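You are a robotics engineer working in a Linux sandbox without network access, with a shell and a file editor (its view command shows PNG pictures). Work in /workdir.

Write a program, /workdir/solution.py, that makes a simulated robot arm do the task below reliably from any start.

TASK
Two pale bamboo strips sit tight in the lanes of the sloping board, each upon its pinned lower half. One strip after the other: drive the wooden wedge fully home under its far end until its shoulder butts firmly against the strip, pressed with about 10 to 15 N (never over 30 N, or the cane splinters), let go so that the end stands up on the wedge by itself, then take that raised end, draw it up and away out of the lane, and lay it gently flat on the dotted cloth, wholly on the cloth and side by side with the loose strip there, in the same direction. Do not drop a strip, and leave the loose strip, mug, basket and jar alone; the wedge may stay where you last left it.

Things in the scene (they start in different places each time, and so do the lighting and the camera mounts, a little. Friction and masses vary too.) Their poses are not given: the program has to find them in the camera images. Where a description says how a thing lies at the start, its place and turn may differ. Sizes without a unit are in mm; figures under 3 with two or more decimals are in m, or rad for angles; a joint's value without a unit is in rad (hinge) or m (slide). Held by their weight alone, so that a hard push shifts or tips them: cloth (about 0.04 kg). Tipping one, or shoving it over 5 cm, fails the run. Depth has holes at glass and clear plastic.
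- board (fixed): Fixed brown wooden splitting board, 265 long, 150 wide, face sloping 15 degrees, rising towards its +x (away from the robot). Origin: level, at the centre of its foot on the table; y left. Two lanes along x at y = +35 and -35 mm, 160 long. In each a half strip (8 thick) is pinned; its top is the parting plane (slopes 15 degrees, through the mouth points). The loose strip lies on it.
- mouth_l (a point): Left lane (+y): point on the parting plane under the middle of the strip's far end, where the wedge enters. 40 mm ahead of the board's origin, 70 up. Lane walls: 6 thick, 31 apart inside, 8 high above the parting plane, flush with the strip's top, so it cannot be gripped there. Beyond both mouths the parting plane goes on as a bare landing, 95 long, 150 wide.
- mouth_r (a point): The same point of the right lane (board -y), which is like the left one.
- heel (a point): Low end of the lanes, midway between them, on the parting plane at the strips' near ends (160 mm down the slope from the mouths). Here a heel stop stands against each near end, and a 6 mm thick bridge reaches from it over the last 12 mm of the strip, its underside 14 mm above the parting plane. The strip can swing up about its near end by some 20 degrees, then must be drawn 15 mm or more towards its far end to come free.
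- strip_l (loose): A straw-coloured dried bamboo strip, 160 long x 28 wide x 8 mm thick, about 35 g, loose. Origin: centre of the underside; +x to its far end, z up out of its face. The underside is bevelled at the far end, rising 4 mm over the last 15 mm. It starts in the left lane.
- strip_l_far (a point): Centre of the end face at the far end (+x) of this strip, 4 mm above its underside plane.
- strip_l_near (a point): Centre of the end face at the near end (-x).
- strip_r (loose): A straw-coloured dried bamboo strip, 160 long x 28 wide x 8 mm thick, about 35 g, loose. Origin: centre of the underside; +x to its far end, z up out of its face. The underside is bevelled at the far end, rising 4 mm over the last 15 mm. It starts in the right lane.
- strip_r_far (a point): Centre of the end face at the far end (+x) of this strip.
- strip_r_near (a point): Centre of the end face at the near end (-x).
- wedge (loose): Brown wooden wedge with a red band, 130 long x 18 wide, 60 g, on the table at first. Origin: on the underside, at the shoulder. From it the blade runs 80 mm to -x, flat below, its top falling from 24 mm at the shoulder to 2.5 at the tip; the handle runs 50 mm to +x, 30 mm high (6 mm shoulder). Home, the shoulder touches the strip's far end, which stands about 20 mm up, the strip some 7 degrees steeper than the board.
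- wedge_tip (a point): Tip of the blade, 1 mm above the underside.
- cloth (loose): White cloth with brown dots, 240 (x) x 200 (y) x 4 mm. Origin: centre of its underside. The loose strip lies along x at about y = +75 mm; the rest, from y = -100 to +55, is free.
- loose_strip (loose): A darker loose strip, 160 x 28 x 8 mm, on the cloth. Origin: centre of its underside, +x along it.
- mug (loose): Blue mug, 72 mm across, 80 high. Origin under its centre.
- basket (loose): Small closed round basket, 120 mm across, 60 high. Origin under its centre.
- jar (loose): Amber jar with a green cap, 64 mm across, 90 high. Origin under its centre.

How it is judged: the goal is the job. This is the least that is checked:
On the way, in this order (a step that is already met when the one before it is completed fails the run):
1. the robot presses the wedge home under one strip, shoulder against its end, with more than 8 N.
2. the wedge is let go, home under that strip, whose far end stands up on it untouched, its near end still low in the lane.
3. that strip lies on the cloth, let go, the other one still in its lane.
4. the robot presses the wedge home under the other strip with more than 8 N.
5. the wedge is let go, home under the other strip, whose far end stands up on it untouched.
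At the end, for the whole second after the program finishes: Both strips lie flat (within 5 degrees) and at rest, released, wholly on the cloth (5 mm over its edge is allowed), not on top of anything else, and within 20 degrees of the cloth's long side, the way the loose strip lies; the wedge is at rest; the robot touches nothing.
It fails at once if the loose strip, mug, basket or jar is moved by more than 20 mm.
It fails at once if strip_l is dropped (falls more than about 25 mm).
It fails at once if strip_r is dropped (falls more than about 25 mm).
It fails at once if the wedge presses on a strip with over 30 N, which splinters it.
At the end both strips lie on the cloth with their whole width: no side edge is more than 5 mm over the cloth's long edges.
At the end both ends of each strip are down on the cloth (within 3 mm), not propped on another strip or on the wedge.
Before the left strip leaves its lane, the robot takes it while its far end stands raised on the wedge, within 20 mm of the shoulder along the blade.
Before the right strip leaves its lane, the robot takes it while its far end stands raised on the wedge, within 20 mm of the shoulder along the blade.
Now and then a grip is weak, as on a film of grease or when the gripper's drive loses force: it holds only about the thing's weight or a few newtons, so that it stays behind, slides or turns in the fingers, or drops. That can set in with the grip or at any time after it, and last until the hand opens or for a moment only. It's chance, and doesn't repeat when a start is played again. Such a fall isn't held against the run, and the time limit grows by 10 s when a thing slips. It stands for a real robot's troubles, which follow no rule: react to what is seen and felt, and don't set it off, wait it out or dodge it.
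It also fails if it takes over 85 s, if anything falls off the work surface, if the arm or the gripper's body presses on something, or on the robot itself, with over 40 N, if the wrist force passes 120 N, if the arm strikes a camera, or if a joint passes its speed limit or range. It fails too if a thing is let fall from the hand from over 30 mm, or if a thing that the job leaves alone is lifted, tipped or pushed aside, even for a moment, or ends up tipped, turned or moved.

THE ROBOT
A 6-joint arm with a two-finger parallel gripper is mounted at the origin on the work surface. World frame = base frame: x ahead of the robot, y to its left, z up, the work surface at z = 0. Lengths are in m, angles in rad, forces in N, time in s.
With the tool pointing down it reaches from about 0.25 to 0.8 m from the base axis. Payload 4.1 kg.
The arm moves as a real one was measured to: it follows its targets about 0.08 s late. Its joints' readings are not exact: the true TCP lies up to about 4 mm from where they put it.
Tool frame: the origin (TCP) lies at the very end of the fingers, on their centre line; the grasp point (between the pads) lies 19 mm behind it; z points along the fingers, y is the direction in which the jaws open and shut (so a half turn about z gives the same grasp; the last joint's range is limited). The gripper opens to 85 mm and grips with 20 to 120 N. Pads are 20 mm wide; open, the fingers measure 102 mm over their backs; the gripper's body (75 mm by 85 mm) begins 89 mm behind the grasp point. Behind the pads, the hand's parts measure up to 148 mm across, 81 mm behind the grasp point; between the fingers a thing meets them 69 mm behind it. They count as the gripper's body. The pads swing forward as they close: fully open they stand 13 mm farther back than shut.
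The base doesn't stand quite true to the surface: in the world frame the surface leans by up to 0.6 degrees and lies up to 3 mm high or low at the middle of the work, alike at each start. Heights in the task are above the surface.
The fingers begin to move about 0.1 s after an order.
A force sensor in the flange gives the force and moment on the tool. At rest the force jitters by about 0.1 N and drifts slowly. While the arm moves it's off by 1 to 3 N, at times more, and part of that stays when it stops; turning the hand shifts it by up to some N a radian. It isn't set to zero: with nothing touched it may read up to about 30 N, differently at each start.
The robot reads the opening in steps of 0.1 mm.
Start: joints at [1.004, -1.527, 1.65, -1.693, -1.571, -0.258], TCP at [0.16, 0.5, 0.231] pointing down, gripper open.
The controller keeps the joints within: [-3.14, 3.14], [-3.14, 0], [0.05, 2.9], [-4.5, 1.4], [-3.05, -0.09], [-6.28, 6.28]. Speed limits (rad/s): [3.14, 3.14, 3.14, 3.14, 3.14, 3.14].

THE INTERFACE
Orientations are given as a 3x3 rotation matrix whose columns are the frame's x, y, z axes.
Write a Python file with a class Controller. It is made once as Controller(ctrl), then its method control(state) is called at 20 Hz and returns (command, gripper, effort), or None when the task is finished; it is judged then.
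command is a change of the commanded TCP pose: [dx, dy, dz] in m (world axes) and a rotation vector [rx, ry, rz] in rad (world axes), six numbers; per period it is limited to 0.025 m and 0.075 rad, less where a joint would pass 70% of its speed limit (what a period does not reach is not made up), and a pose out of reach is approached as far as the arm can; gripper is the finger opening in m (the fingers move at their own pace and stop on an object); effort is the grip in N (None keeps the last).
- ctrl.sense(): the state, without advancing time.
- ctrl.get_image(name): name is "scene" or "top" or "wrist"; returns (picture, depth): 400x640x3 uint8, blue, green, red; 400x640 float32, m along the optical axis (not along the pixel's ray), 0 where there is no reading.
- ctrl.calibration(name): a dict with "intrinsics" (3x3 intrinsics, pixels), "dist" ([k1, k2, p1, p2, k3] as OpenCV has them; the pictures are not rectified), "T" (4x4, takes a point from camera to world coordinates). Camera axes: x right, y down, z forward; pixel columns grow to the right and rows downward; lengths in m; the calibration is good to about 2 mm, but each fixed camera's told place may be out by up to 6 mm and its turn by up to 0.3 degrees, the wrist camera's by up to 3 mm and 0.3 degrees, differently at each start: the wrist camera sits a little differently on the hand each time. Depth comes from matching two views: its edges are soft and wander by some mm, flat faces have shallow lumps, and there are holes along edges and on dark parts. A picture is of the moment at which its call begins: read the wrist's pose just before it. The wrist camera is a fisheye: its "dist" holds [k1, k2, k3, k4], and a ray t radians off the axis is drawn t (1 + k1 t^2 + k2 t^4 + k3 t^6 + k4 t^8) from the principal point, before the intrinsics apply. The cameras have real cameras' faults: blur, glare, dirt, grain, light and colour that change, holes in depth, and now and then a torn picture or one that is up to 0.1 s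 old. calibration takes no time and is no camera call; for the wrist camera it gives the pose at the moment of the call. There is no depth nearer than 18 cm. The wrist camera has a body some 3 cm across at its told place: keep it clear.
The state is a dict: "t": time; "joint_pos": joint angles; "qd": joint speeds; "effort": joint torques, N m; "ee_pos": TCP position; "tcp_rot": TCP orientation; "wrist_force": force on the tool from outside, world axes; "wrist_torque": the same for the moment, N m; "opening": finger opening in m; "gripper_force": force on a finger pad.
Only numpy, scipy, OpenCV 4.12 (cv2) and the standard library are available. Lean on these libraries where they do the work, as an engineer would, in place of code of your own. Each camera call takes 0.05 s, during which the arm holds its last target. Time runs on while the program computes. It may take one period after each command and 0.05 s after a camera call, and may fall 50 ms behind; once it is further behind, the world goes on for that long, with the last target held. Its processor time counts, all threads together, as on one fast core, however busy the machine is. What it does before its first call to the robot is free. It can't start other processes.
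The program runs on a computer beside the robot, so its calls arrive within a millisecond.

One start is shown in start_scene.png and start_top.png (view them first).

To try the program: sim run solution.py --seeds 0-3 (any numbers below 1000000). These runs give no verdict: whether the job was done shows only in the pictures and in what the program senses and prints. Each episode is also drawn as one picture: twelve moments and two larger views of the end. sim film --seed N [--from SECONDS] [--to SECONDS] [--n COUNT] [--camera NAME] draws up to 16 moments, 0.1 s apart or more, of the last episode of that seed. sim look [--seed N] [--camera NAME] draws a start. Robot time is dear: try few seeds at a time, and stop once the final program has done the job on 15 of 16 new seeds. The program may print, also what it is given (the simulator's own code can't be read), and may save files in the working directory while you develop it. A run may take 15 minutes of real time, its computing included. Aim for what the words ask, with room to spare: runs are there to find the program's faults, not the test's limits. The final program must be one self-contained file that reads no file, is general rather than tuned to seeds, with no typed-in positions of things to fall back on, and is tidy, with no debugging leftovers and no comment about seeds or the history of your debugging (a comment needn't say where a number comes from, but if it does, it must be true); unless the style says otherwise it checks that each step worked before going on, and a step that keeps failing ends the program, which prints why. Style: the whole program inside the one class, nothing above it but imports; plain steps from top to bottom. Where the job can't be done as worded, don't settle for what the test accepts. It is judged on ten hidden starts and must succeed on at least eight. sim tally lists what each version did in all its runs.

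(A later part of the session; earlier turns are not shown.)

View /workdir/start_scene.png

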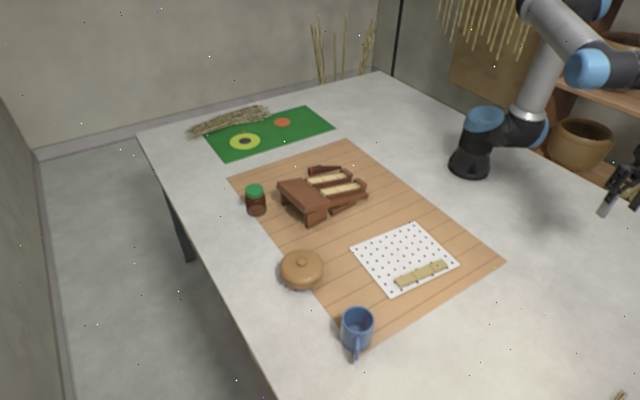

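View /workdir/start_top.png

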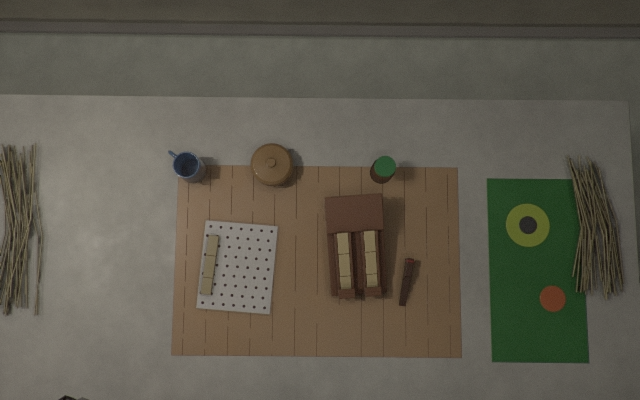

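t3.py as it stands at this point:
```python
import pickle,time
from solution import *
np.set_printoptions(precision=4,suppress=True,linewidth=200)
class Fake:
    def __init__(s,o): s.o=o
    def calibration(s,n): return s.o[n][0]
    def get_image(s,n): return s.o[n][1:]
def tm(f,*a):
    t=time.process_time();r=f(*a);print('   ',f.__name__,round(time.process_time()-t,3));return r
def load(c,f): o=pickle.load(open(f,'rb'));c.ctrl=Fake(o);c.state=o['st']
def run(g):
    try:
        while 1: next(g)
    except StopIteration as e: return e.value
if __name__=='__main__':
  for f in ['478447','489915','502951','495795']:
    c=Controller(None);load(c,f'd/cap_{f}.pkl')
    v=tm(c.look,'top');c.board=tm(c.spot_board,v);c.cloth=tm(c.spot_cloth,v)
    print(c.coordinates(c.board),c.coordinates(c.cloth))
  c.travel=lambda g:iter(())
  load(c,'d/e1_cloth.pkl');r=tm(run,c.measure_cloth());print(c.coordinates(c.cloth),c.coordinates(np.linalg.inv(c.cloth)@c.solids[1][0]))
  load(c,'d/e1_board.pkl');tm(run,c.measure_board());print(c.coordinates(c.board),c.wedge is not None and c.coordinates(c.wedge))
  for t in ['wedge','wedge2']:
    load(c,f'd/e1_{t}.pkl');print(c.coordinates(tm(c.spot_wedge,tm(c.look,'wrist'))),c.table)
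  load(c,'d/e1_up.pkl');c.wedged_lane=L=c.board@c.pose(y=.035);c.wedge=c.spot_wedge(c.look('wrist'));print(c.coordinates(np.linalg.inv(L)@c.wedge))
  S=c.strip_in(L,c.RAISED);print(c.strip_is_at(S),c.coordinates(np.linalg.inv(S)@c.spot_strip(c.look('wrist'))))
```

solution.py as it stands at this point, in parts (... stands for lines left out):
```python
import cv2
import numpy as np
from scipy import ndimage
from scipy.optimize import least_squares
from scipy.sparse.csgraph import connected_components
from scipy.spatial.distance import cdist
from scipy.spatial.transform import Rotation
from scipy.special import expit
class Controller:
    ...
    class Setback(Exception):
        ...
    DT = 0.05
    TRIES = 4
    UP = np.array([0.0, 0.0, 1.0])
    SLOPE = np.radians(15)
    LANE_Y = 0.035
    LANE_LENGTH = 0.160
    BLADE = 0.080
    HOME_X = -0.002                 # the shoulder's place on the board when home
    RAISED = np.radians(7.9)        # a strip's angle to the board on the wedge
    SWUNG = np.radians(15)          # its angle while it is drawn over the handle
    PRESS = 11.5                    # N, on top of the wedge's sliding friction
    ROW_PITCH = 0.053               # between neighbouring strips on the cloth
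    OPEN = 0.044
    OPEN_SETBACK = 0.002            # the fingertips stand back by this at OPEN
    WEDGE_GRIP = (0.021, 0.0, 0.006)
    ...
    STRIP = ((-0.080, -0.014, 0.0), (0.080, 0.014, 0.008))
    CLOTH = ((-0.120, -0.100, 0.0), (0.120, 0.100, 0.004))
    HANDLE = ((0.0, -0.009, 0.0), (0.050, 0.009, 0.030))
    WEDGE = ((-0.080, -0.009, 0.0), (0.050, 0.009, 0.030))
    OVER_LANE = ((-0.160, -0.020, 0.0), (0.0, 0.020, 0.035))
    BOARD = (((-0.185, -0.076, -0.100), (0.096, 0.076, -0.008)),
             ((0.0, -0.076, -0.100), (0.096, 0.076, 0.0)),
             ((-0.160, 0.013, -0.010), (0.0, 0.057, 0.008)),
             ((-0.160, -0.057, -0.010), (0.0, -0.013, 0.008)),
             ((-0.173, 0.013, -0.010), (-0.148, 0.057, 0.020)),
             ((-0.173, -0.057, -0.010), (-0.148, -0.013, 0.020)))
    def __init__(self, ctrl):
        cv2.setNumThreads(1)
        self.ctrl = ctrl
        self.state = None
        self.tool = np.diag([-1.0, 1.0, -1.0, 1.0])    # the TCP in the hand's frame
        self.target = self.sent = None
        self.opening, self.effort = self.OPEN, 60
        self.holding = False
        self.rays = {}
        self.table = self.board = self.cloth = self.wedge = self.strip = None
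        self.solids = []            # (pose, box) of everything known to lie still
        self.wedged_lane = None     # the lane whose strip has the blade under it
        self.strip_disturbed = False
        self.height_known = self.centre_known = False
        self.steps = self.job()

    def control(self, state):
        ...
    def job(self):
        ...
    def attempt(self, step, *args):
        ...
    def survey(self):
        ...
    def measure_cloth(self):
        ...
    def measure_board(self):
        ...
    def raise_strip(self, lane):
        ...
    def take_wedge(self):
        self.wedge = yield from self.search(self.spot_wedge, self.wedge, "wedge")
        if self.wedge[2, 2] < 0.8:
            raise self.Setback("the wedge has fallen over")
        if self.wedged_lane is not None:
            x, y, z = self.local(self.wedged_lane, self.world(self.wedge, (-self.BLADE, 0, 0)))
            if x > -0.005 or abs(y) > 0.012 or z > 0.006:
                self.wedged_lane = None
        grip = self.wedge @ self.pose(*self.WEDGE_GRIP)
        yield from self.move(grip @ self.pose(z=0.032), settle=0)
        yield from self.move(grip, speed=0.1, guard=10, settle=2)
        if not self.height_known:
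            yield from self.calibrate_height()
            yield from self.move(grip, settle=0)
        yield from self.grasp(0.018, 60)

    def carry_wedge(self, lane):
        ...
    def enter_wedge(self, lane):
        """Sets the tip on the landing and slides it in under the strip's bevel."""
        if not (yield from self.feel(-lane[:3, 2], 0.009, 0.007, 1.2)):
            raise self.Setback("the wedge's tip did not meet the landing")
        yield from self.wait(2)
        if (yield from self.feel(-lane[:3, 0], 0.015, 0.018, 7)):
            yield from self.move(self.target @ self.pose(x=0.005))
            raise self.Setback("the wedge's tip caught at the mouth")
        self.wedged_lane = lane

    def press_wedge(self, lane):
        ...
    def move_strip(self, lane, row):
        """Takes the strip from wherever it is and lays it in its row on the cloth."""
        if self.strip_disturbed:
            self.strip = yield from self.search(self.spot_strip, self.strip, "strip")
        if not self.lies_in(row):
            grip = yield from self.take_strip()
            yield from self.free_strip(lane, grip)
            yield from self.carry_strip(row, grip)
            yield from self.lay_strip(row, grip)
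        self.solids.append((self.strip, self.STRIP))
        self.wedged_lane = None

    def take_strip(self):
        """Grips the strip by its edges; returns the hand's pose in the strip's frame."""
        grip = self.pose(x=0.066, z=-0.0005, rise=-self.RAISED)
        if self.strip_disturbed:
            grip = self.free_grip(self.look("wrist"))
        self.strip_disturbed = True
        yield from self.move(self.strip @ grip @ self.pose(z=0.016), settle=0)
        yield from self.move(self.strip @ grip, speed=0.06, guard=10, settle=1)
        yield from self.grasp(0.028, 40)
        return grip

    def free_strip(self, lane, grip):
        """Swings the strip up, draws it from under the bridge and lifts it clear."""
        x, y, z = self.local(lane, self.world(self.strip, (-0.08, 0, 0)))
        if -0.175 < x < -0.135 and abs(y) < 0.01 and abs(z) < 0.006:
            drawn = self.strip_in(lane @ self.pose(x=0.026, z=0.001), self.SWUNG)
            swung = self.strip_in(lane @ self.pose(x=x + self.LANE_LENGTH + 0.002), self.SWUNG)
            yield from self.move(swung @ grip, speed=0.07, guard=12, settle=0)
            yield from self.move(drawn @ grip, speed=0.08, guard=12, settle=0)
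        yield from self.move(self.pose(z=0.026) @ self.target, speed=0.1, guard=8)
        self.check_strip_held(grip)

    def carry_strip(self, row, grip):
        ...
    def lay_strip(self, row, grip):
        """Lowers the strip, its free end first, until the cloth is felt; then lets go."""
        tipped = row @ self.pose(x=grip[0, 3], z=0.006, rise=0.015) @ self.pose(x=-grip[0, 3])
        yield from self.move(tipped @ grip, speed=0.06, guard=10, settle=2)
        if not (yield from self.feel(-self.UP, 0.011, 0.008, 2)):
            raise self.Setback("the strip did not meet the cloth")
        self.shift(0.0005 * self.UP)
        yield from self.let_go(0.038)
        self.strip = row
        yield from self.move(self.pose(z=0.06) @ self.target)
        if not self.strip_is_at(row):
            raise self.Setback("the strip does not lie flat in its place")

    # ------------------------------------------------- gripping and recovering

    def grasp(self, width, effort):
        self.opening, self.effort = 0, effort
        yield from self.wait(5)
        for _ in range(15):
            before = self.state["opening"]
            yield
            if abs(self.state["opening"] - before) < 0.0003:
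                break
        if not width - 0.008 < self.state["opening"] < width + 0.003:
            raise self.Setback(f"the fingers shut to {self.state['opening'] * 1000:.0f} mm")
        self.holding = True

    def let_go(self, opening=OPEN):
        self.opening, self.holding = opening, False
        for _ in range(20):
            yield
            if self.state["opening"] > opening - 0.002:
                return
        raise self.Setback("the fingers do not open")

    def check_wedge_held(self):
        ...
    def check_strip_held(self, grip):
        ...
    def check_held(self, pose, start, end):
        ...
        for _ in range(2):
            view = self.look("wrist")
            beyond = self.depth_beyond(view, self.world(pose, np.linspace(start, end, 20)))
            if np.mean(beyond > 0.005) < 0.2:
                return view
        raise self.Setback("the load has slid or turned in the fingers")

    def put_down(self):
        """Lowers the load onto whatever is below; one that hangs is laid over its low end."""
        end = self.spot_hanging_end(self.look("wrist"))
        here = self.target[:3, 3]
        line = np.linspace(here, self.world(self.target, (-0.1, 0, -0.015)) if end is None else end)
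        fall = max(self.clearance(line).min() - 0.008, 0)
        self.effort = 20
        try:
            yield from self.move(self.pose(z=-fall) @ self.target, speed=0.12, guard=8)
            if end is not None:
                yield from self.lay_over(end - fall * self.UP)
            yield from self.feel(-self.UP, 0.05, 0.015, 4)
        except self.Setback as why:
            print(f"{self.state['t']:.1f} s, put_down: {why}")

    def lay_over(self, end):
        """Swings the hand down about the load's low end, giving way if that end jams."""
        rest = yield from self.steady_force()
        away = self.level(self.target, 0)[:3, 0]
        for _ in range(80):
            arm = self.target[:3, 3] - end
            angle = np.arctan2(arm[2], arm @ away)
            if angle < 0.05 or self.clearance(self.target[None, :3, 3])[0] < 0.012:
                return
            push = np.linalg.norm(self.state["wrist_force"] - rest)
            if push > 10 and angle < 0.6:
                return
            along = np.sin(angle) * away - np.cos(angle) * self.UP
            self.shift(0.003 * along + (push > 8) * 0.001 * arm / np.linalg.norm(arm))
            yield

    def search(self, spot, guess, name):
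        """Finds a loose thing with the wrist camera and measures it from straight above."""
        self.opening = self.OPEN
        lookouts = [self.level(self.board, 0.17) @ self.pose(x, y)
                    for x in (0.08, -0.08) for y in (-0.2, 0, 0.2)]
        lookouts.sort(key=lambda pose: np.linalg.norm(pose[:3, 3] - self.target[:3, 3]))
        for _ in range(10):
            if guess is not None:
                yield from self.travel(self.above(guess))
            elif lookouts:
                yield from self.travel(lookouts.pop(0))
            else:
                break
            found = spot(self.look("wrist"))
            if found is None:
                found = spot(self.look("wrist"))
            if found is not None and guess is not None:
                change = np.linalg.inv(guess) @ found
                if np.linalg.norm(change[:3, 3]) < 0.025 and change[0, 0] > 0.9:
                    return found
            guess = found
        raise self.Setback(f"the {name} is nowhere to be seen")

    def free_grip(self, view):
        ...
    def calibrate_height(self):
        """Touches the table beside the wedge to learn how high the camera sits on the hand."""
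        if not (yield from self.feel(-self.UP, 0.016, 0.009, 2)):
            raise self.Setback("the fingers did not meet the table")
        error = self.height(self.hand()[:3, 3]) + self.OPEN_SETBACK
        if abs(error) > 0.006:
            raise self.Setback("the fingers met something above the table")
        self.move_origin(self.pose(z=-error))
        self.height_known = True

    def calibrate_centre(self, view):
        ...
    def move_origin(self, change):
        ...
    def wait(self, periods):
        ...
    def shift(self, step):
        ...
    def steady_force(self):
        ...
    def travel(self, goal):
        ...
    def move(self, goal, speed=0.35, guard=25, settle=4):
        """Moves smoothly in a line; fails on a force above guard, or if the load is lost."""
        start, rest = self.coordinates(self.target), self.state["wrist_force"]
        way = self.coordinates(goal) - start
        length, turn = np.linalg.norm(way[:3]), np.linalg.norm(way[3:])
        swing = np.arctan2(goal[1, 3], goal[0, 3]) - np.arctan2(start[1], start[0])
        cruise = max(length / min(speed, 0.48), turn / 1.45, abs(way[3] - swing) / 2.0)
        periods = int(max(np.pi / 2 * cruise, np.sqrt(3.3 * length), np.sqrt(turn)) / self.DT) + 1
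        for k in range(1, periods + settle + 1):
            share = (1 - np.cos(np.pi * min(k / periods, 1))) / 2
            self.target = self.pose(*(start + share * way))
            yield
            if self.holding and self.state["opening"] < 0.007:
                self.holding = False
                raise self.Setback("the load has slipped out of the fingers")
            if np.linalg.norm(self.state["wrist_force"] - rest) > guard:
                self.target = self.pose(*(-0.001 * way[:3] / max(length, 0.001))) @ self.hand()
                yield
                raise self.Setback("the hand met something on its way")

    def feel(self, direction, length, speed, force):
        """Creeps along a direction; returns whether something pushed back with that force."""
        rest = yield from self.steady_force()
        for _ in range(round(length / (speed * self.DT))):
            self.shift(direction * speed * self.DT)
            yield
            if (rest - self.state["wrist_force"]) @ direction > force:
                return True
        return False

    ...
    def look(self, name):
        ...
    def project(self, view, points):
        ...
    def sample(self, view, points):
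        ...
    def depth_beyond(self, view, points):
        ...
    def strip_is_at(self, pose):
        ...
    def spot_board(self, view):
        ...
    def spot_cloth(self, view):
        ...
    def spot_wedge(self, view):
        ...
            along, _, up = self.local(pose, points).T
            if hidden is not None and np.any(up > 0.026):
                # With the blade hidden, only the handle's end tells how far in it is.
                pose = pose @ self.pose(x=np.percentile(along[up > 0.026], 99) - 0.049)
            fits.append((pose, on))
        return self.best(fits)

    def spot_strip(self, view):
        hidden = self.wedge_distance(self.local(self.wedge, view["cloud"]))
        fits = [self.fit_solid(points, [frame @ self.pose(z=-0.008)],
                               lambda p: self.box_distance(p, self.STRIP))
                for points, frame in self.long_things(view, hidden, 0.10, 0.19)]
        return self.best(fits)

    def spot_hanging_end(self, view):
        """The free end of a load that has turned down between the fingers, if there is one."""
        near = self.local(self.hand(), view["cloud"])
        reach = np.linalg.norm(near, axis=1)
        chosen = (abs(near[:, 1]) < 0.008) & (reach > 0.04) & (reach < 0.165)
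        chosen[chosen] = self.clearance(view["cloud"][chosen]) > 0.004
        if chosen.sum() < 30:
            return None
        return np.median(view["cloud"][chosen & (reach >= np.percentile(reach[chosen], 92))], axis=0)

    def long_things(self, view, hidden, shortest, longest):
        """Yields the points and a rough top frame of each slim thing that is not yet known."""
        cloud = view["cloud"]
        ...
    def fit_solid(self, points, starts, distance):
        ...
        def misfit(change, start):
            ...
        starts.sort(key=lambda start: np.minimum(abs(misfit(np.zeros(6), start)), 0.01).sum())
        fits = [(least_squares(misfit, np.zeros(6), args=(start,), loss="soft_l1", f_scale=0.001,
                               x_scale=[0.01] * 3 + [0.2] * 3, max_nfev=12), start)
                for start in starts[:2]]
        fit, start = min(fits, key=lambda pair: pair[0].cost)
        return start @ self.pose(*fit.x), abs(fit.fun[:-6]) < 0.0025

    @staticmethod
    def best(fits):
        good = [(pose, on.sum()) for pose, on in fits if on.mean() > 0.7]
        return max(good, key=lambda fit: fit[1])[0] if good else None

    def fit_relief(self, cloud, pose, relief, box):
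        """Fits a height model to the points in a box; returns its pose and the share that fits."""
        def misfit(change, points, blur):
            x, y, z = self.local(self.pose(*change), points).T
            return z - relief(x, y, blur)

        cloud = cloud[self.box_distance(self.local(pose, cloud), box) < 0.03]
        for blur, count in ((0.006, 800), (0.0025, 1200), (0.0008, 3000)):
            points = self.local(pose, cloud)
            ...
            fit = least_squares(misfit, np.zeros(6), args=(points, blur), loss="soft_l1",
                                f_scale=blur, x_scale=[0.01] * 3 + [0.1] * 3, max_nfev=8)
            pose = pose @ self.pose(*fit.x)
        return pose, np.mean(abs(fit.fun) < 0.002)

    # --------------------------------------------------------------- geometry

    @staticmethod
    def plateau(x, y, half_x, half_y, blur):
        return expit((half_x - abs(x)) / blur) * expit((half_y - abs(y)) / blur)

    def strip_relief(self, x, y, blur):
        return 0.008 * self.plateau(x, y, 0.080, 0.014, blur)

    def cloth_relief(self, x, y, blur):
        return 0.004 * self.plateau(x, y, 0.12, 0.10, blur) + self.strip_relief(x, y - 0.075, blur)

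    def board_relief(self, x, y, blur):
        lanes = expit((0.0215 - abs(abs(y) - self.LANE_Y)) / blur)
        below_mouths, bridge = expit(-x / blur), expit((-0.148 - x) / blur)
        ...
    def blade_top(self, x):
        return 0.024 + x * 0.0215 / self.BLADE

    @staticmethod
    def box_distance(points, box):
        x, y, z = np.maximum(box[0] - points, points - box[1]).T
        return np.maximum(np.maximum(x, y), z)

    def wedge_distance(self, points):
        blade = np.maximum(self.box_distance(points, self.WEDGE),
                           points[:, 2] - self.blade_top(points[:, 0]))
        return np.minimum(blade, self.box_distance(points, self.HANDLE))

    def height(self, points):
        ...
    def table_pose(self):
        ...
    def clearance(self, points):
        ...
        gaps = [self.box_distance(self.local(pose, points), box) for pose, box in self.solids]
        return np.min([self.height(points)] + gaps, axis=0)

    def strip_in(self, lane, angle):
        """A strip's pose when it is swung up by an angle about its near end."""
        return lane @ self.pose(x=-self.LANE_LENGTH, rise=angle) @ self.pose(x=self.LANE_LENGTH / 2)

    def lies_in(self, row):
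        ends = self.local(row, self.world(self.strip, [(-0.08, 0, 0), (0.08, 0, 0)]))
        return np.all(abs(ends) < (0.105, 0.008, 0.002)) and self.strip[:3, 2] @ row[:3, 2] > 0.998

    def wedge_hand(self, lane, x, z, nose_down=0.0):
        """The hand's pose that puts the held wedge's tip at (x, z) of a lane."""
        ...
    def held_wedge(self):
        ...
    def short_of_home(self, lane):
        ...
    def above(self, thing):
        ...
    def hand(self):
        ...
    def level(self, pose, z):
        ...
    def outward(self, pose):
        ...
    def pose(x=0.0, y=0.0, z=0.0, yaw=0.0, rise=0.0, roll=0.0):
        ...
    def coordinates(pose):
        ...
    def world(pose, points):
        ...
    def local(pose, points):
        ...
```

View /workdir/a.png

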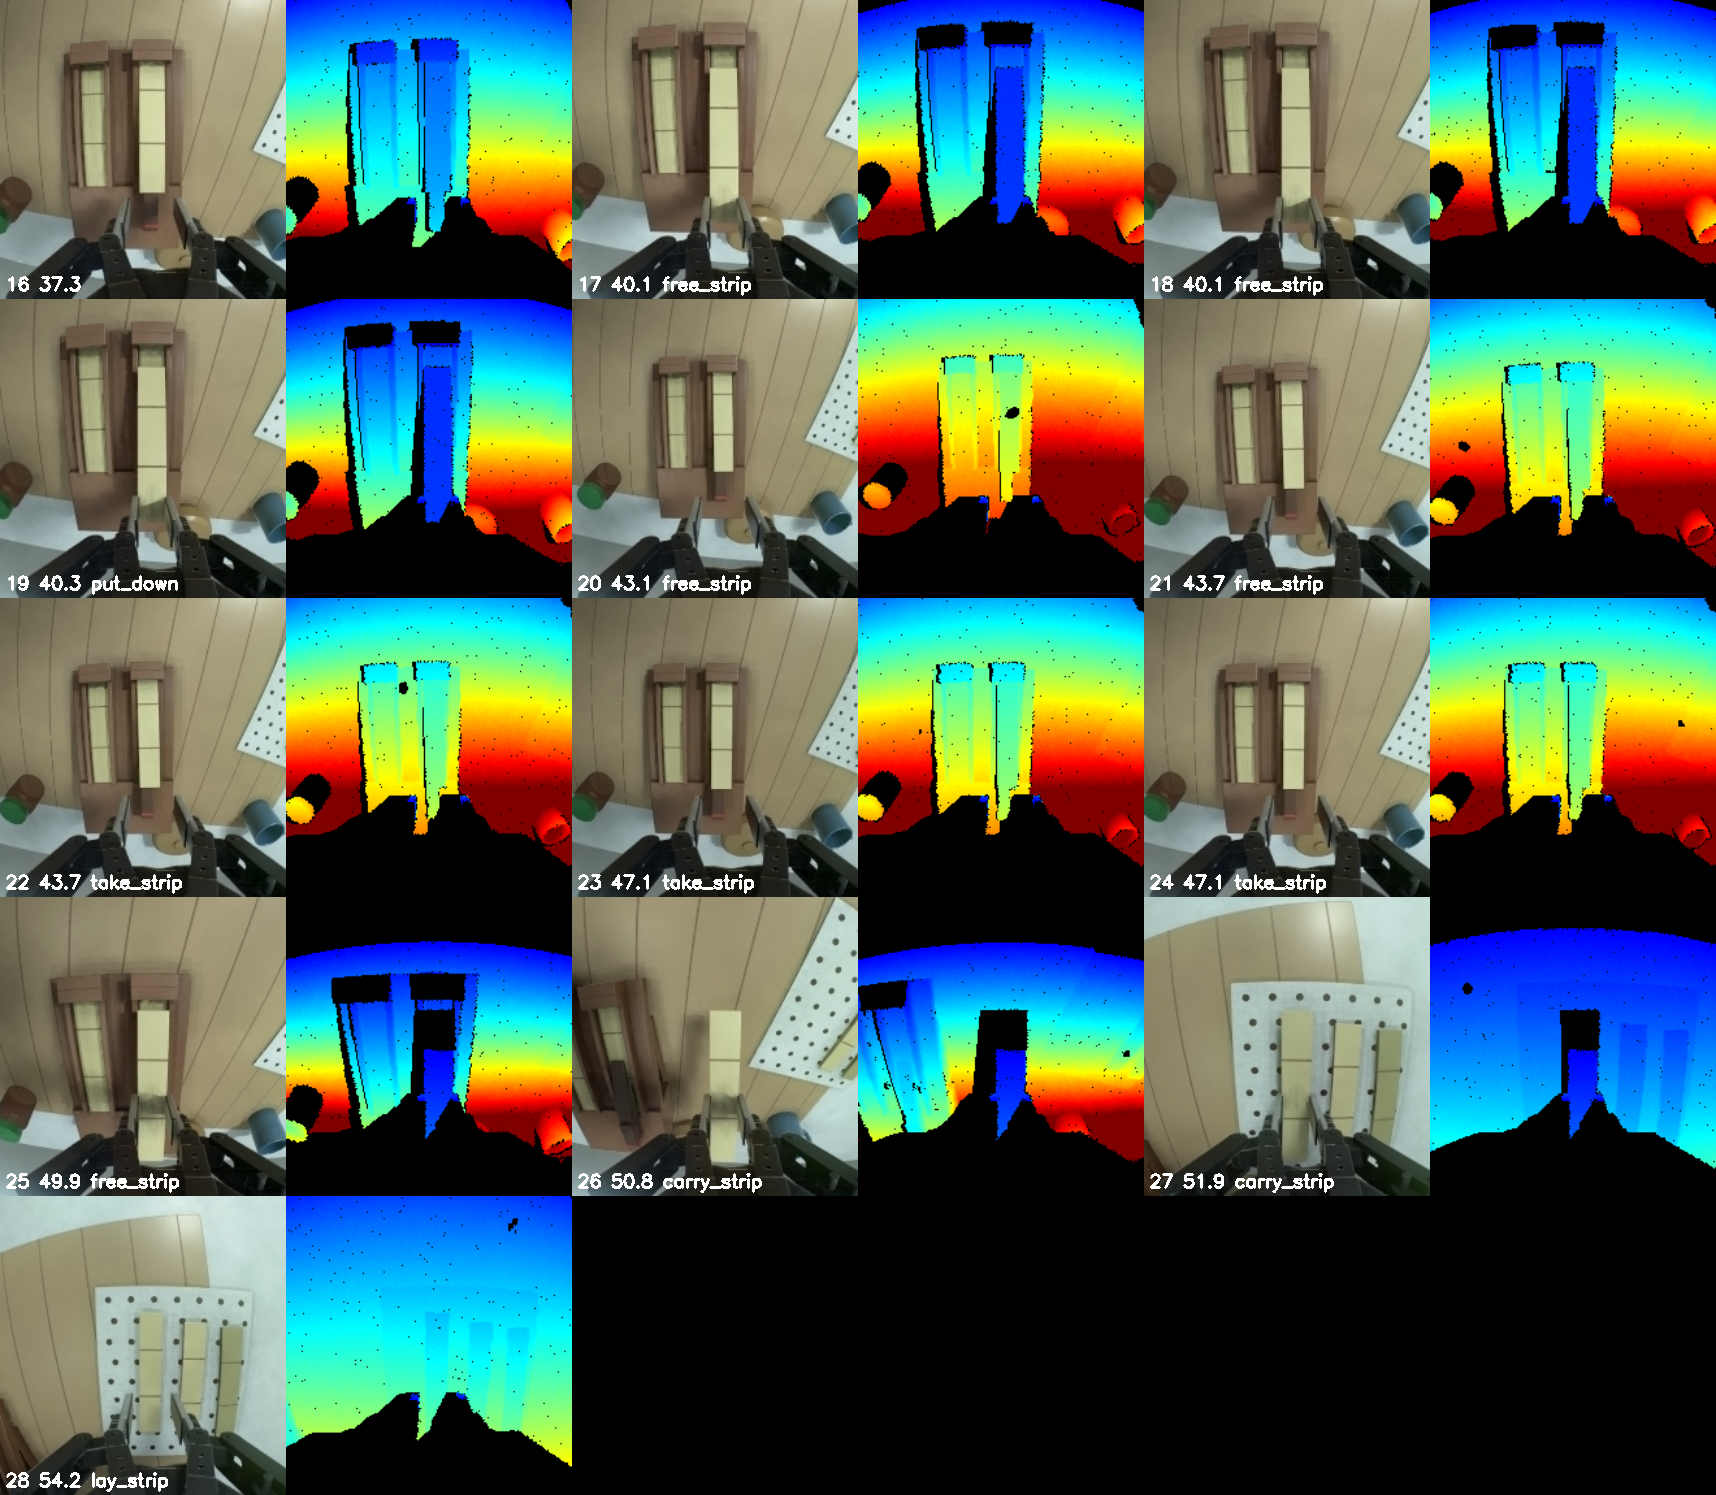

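```bash
cd /workdir; cat > ed.py <<'E'
def edit(pairs,f='solution.py'):
    s=open(f).read()
    for a,b in pairs:
        if isinstance(a,tuple):
            i=s.index(a[0]);j=s.index(a[1],i);s=s[:i]+b+s[j:]
        else:
            assert s.count(a)==1,(s.count(a),a); s=s.replace(a,b)
    open(f,'w').write(s)
E
python3 - <<'E'
from ed import edit
edit([
(("    def spot_strip(","    def spot_hanging_end"),'''    def spot_strip(self, view):
        hidden = self.wedge_distance(self.local(self.wedge, view["cloud"]))
        fits = []
        for points, frame in self.long_things(view, hidden, 0.10, 0.19):
            pose, on = self.fit_solid(points, [frame @ self.pose(z=-0.008)], self.strip_top_distance)
            low, high = np.percentile(self.local(pose, points)[:, 0], (1, 99))
            gaps = self.clearance(self.world(pose, [(low, 0, 0.008), (high, 0, 0.008)]))
            middle = (low + high) / 2
            if abs(gaps[1] - gaps[0]) > 0.005:
                # The low end of a propped strip may be lost in a lane: go by the raised one.
                middle = high - 0.078 if gaps[1] > gaps[0] else low + 0.078
            fits.append((pose @ self.pose(x=middle), on))
        return self.best(fits)

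'''),
("    def wedge_distance(",'''    @staticmethod
    def strip_top_distance(points):
        """Distance from a strip's top face, signed by the side of it."""
        beside = np.linalg.norm(np.maximum(abs(points[:, :2]) - (0.080, 0.012), 0), axis=1)
        above = points[:, 2] - 0.008
        return np.copysign(np.hypot(beside, above), above)

    def wedge_distance('''),
(("    def put_down(","    def search("),'''    def put_down(self):
        """Lowers the load onto whatever is below; one that hangs is laid over its low end."""
        end = self.spot_hanging_end(self.look("wrist"))
        here = self.target[:3, 3]
        line = np.linspace(here, self.world(self.target, (-0.1, 0, -0.015)) if end is None else end)
        fall = max(self.room(line) - 0.010, 0)
        try:
            yield from self.move(self.pose(z=-fall) @ self.target, speed=0.12, guard=6, settle=2)
            if end is None or not (yield from self.lay_over(end - fall * self.UP)):
                yield from self.feel(-self.UP, 0.05, 0.012, 4)
        except self.Setback as why:
            print(f"{self.state['t']:.1f} s, put_down: {why}")

    def lay_over(self, end):
        """Swings the hand down about the load's low end; returns whether the load is down."""
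        rest = yield from self.steady_force()
        away = self.level(self.target, 0)[:3, 0]
        for _ in range(100):
            arm = self.target[:3, 3] - end
            angle = np.arctan2(arm[2], arm @ away)
            room = self.room(np.linspace(end + 0.7 * arm, end + arm, 10))
            push = np.linalg.norm(self.state["wrist_force"] - rest)
            if push > 8 and angle < 0.6:
                self.target = self.hand()
                return True
            if angle < 0.03 or room < 0.003:
                break
            step = np.clip(0.1 * room, 0.001, 0.004)
            give = 0.001 * (push > 8) * arm / np.linalg.norm(arm)
            self.shift(step * (np.sin(angle) * away - np.cos(angle) * self.UP) + give)
            yield
        return False

    def room(self, points):
        """The least gap between points of the load and what it may be put down on."""
        gaps = self.clearance(points)
        if self.holding == "strip":
            gaps = np.minimum(gaps, self.wedge_distance(self.local(self.wedge, points)))
        return gaps.min()

'''),
("grasp(0.018, 60)",'grasp("wedge", 0.018, 60)'),("grasp(0.028, 40)",'grasp("strip", 0.028, 40)'),
("def grasp(self, width","def grasp(self, name, width"),("self.holding = True","self.holding = name"),
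("        self.holding = False\n        self.rays","        self.holding = None\n        self.rays"),
("opening, False","opening, None"),("                self.holding = False","                self.holding = None"),
('''@ direction > force:
''','''@ direction > force:
                self.shift(direction * ((self.hand() - self.target)[:3, 3] @ direction))
'''),
('''        yield from self.wait(2)
        if (yield''','''        self.shift(-0.0006 * lane[:3, 2])
        yield from self.wait(2)
        if (yield'''),
("        if not (yield from self.feel(-self.UP, 0.016, 0.009, 2)):","        yield from self.move(self.pose(z=-0.003) @ self.target, guard=10, settle=1)\n        if not (yield from self.feel(-self.UP, 0.012, 0.006, 2)):"),
("z=0.006, rise=0.015","z=0.004, rise=0.015"),("-self.UP, 0.011, 0.008, 2","-self.UP, 0.009, 0.006, 1.5"),
("self.shift(0.0005 * self.UP)","self.shift(0.0002 * self.UP)"),
("self.take_strip()","self.take_strip(lane)"),("def take_strip(self)","def take_strip(self, lane)"),
("""        if self.strip_disturbed:
            grip =""","""        if not self.under_bridge(lane):
            grip ="""),
(("        x, y, z = self.local(lane, self.world(self.strip","            drawn ="),"""        if self.under_bridge(lane):
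            x = self.local(lane, self.world(self.strip, (-0.08, 0, 0)))[0]
"""),
("    def lies_in(",'''    def under_bridge(self, lane):
        x, y, z = self.local(lane, self.world(self.strip, (-0.08, 0, 0)))
        return -0.175 < x < -0.135 and abs(y) < 0.01 and abs(z) < 0.006

    def lies_in('''),
])
E
cat > rp.py <<'E'
from t3 import *
def at(key,i):
    o=pickle.load(open(f'd/run_{key}.pkl','rb'));v=o['views'][i];c=Controller(Fake(v));c.state=v['st'];c.__dict__.update(v['mem']);return c,c.look('wrist' if 'wrist' in v else 'top')
def rel(a,b):
    if b is None: return None
    q=Controller.coordinates(np.linalg.inv(a)@b); return np.r_[q[:3]*1000,np.degrees(q[3:])].round(1)
E
python3 -c "
from rp import *
for i in [16,20,21,22,23]:
    c,v=at(478447,i);print(rel(c.strip_in(c.wedged_lane,c.RAISED),c.spot_strip(v)))
c,v=at(478447,28);print(rel(c.strip,c.spot_strip(v)))
"; cat solution.py logger.py > dev.py; sim run dev.py --seeds 2-7 | grep -v -E "measure_|enter_w"
```

```text
[-2.8  0.5  0.6 -0.1  0.1 -0.3]
[-2.3  2.7  0.4 -0.4  0.1 -1.3]
[-2.1  1.8  0.7  0.7 -0.1 -0.7]
[-3.1  2.   0.7  0.4 -0.  -0.3]
[-2.4  0.9  0.7  1.5  0.1 -0.3]
[-14.9  -0.1   0.2  -1.3   0.1  -0.2]
seed 2: ran (54.25 s, 0.15 s of it while the program computed)
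  peaks (forces smoothed over 0.04 s; joint_speed as a share of its limit): {'wrist_N': 15.51, 'joint_speed': 0.64}
  printed:
    key 489915
      8.5 take_wedge dF 5.7 op 14.4 gf 61 [ -27.1 -250.5  -64.    17.8  -14.4    4.3]
    9.0 s, raise_strip: the load has slid or turned in the fingers
      10.6 put_down dF 9.1 op 14.0 gf 67 
      13.8 take_wedge dF 7.7 op 14.4 gf 62 [ -25.4 -250.6  -64.4   17.3  -14.4    4.2]
      17.2 carry_wedge dF 7.2 op 14.4 gf 61 [ 0.   0.2 -0.5]
      22.4 press_wedge dF 12.6 op 14.4 gf 61 [-1.2 -0.1  2.   0.   0.7 -0. ]
      24.5 take_strip dF 9.2 op 24.8 gf 41 
      26.1 free_strip dF 7.9 op 24.8 gf 40 
      28.4 carry_strip dF 2.6 op 24.8 gf 40 
      30.5 lay_strip dF 3.6 op 38.0 gf 0 
      34.0 take_wedge dF 14.4 op 14.6 gf 60 [ -0.5 -35.1   0.   -1.5  -0.    0. ]
    34.7 s, raise_strip: the load has slipped out of the fingers
      37.9 take_wedge dF 17.2 op 14.6 gf 60 [ -2.  -35.9  -0.    0.5  -0.    0. ]
      39.8 carry_wedge dF 9.5 op 14.6 gf 60 [ 0.   0.2 -0.5]
      45.1 press_wedge dF 12.9 op 14.6 gf 60 [-0.7 -0.1  0.3  0.   0.7 -0. ]
      47.2 take_strip dF 9.4 op 24.8 gf 41 
      48.8 free_strip dF 7.7 op 24.8 gf 40 
      50.8 carry_strip dF 2.6 op 24.8 gf 40 
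      52.9 lay_strip dF 4.1 op 38.0 gf 0 
    Both strips lie on the cloth.
seed 3: ran (51.13 s, 0.13 s of it while the program computed)
  peaks (forces smoothed over 0.04 s; joint_speed as a share of its limit): {'wrist_N': 13.78, 'joint_speed': 0.63}
  printed:
    key 502951
      8.6 take_wedge dF 5.5 op 14.4 gf 61 [ -34.  -190.4  -63.8   25.   -13.7    6.2]
      11.8 carry_wedge dF 5.5 op 14.4 gf 61 [ 0.   0.5 -2. ]
    17.2 s, raise_strip: the wedge slid in the fingers under the press
      18.3 put_down dF 1.6 op 17.7 gf 12 
      21.2 take_wedge dF 11.8 op 14.5 gf 61 [ -5.2 -36.7  -0.    0.6  -0.    0. ]
      22.8 press_wedge dF 11.1 op 14.5 gf 60 [-5.5 -1.8  0.3  0.6  0.1 -0. ]
      24.9 take_strip dF 8.8 op 24.8 gf 41 
      26.5 free_strip dF 8.5 op 24.8 gf 40 
      29.0 carry_strip dF 2.7 op 24.8 gf 40 
      31.1 lay_strip dF 4.0 op 38.0 gf 0 
      34.7 take_wedge dF 11.4 op 14.5 gf 61 [ -2.2 -38.5  -0.    1.1  -0.    0. ]
      36.6 carry_wedge dF 7.3 op 14.5 gf 60 [ 0.   0.5 -2. ]
      41.9 press_wedge dF 12.1 op 14.5 gf 60 [-1.5 -0.1  0.7  0.   0.8 -0. ]
      44.1 take_strip dF 9.4 op 24.8 gf 41 
      45.6 free_strip dF 8.7 op 24.8 gf 40 
      47.6 carry_strip dF 3.5 op 24.8 gf 40 
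      49.8 lay_strip dF 4.1 op 38.0 gf 0 
    Both strips lie on the cloth.
seed 4: ran (55.43 s, 0.12 s of it while the program computed)
  peaks (forces smoothed over 0.04 s; joint_speed as a share of its limit): {'wrist_N': 15.66, 'joint_speed': 0.62}
  printed:
    key 479528
      8.6 take_wedge dF 7.6 op 14.4 gf 61 [-175.6 -314.6  -24.7    0.9  -15.     0.1]
      12.6 carry_wedge dF 6.6 op 14.4 gf 61 [0.  0.5 2. ]
      17.7 press_wedge dF 12.5 op 14.4 gf 61 [ 0.2 -0.1  0.7  0.   0.7 -0. ]
      19.9 take_strip dF 7.1 op 24.8 gf 41 
      21.4 free_strip dF 6.7 op 24.8 gf 40 
      23.7 carry_strip dF 2.7 op 24.8 gf 40 
      25.8 lay_strip dF 4.2 op 38.0 gf 0 
      29.3 take_wedge dF 13.4 op 14.5 gf 61 [ -0.3 -36.7   0.   -1.7  -0.    0. ]
    30.0 s, raise_strip: the load has slipped out of the fingers
      33.1 take_wedge dF 13.0 op 14.5 gf 61 [ -0.1 -37.8   0.   -0.3  -0.   -0. ]
      35.0 carry_wedge dF 7.2 op 17.2 gf 14 [0.  0.5 2. ]
    41.1 s, raise_strip: the wedge slid in the fingers under the press
      42.0 put_down dF 6.3 op 17.6 gf 18 
      44.9 take_wedge dF 18.6 op 14.5 gf 61 [-0.5 31.8 -0.   1.7 -0.   0. ]
      46.4 press_wedge dF 10.1 op 14.5 gf 61 [-0.8 -3.1  0.4  1.7  0.1 -0. ]
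      48.6 take_strip dF 6.9 op 24.7 gf 41 
      50.1 free_strip dF 7.6 op 24.7 gf 40 
      52.0 carry_strip dF 2.6 op 24.7 gf 40 
      54.1 lay_strip dF 2.9 op 38.0 gf 0 
    Both strips lie on the cloth.
seed 5: ran (44.75 s, 0.15 s of it while the program computed)
  peaks (forces smoothed over 0.04 s; joint_speed as a share of its limit): {'wrist_N': 13.92, 'joint_speed': 0.64}
  printed:
    key 488333
      8.3 take_wedge dF 11.6 op 14.5 gf 61 [-215.3 -211.5  -13.3   24.1  -13.8    6. ]
      12.1 carry_wedge dF 8.6 op 14.5 gf 60 [0.  0.2 0.7]
      17.4 press_wedge dF 12.0 op 14.5 gf 60 [-1.1 -0.1  0.9  0.   0.8 -0. ]
      19.5 take_strip dF 7.5 op 24.7 gf 41 
      21.1 free_strip dF 7.1 op 24.7 gf 40 
      23.2 carry_strip dF 2.9 op 24.7 gf 40 
      25.3 lay_strip dF 3.6 op 38.0 gf 0 
      28.7 take_wedge dF 14.7 op 14.5 gf 61 [ -0.3 -35.4  -0.   -0.2  -0.   -0. ]
      30.6 carry_wedge dF 7.2 op 14.5 gf 60 [0.  0.2 0.7]
      35.8 press_wedge dF 12.1 op 14.5 gf 60 [ 0.1 -0.1  0.7  0.   0.7 -0. ]
      37.9 take_strip dF 6.5 op 24.7 gf 41 
      39.5 free_strip dF 5.9 op 24.7 gf 40 
      41.4 carry_strip dF 3.2 op 24.7 gf 40 
      43.4 lay_strip dF 3.8 op 38.0 gf 0 
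    Both strips lie on the cloth.
seed 6: ran (57.21 s, 0.16 s of it while the program computed)
  peaks (forces smoothed over 0.04 s; joint_speed as a share of its limit): {'wrist_N': 36.11, 'joint_speed': 0.61}
  printed:
    key 515517
      9.2 take_wedge dF 8.0 op 14.4 gf 61 [-124.5 -152.1  -38.5   21.2  -14.     5.3]
      12.5 carry_wedge dF 7.6 op 14.4 gf 61 [ 0.  -0.5 -3.2]
      17.9 press_wedge dF 13.4 op 14.4 gf 61 [-2.7 -0.1  1.1  0.   0.7 -0. ]
      20.1 take_strip dF 7.7 op 24.8 gf 41 
      21.6 free_strip dF 7.2 op 24.8 gf 40 
      24.7 carry_strip dF 2.7 op 24.8 gf 40 
      26.8 lay_strip dF 4.1 op 38.0 gf 0 
      30.8 take_wedge dF 9.6 op 14.5 gf 61 [ -2.  -37.4   0.    0.6  -0.    0. ]
      32.7 carry_wedge dF 7.8 op 14.5 gf 60 [ 0.  -0.5 -3.2]
      38.1 press_wedge dF 12.4 op 14.5 gf 60 [-1.2 -0.1  0.7  0.   0.7 -0. ]
      40.2 take_strip dF 8.1 op 24.8 gf 41 
    41.8 s, move_strip: the load has slid or turned in the fingers
      43.7 put_down dF 7.1 op 24.3 gf 47 
      47.1 take_strip dF 13.9 op 24.9 gf 40 
    47.3 s, move_strip: the hand met something on its way
      47.8 put_down dF 3.0 op 24.8 gf 42 
      50.7 take_strip dF 13.4 op 24.8 gf 40 
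    50.9 s, move_strip: the hand met something on its way
      52.1 put_down dF 3.1 op 28.8 gf 3 
      55.0 take_strip dF 12.2 op 24.8 gf 40 
    55.1 s, move_strip: the hand met something on its way
      55.7 put_down dF 3.7 op 24.8 gf 42 
    Stopped: move_strip: the hand met something on its way (4 tries)
seed 7: ran (51.93 s, 0.12 s of it while the program computed)
  peaks (forces smoothed over 0.04 s; joint_speed as a share of its limit): {'wrist_N': 15.16, 'joint_speed': 0.6}
  printed:
    key 475124
      9.0 take_wedge dF 8.2 op 14.4 gf 61 [ -54.5 -233.9  -57.    10.   -14.8    2.4]
      12.4 carry_wedge dF 7.1 op 14.4 gf 61 [ 0.   1.5 -1.1]
      17.9 press_wedge dF 14.8 op 14.4 gf 61 [-2.1 -0.2  1.2  0.   0.8 -0. ]
      20.0 take_strip dF 9.5 op 24.8 gf 41 
      21.6 free_strip dF 8.3 op 24.8 gf 40 
      24.1 carry_strip dF 2.6 op 24.8 gf 40 
      26.2 lay_strip dF 3.7 op 38.0 gf 0 
      29.9 take_wedge dF 19.1 op 14.6 gf 60 [ -1.7 -36.5  -0.    0.7  -0.    0. ]
      31.9 carry_wedge dF 9.8 op 17.3 gf 12 [ 0.   1.5 -1.1]
    37.4 s, raise_strip: the wedge slid in the fingers under the press
      38.3 put_down dF 4.2 op 17.6 gf 15 
      41.2 take_wedge dF 22.9 op 14.6 gf 60 [-1.5 33.9 -0.  -0.3 -0.  -0. ]
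      42.7 press_wedge dF 13.3 op 14.6 gf 60 [-1.7 -1.2  0.3 -0.3  0.1 -0. ]
      44.8 take_strip dF 10.7 op 24.8 gf 41 
      46.4 free_strip dF 9.0 op 24.8 gf 40 
      48.5 carry_strip dF 3.1 op 24.8 gf 40 
      50.6 lay_strip dF 4.5 op 38.0 gf 0 
    Both strips lie on the cloth.
seed 2 drawn, picture: /workdir/pics/film_13_2.png
seed 3 drawn, picture: /workdir/pics/film_13_3.png
seed 4 drawn, picture: /workdir/pics/film_13_4.png
seed 5 drawn, picture: /workdir/pics/film_13_5.png
seed 6 drawn, picture: /workdir/pics/film_13_6.png
seed 7 drawn, picture: /workdir/pics/film_13_7.png
6 run
```

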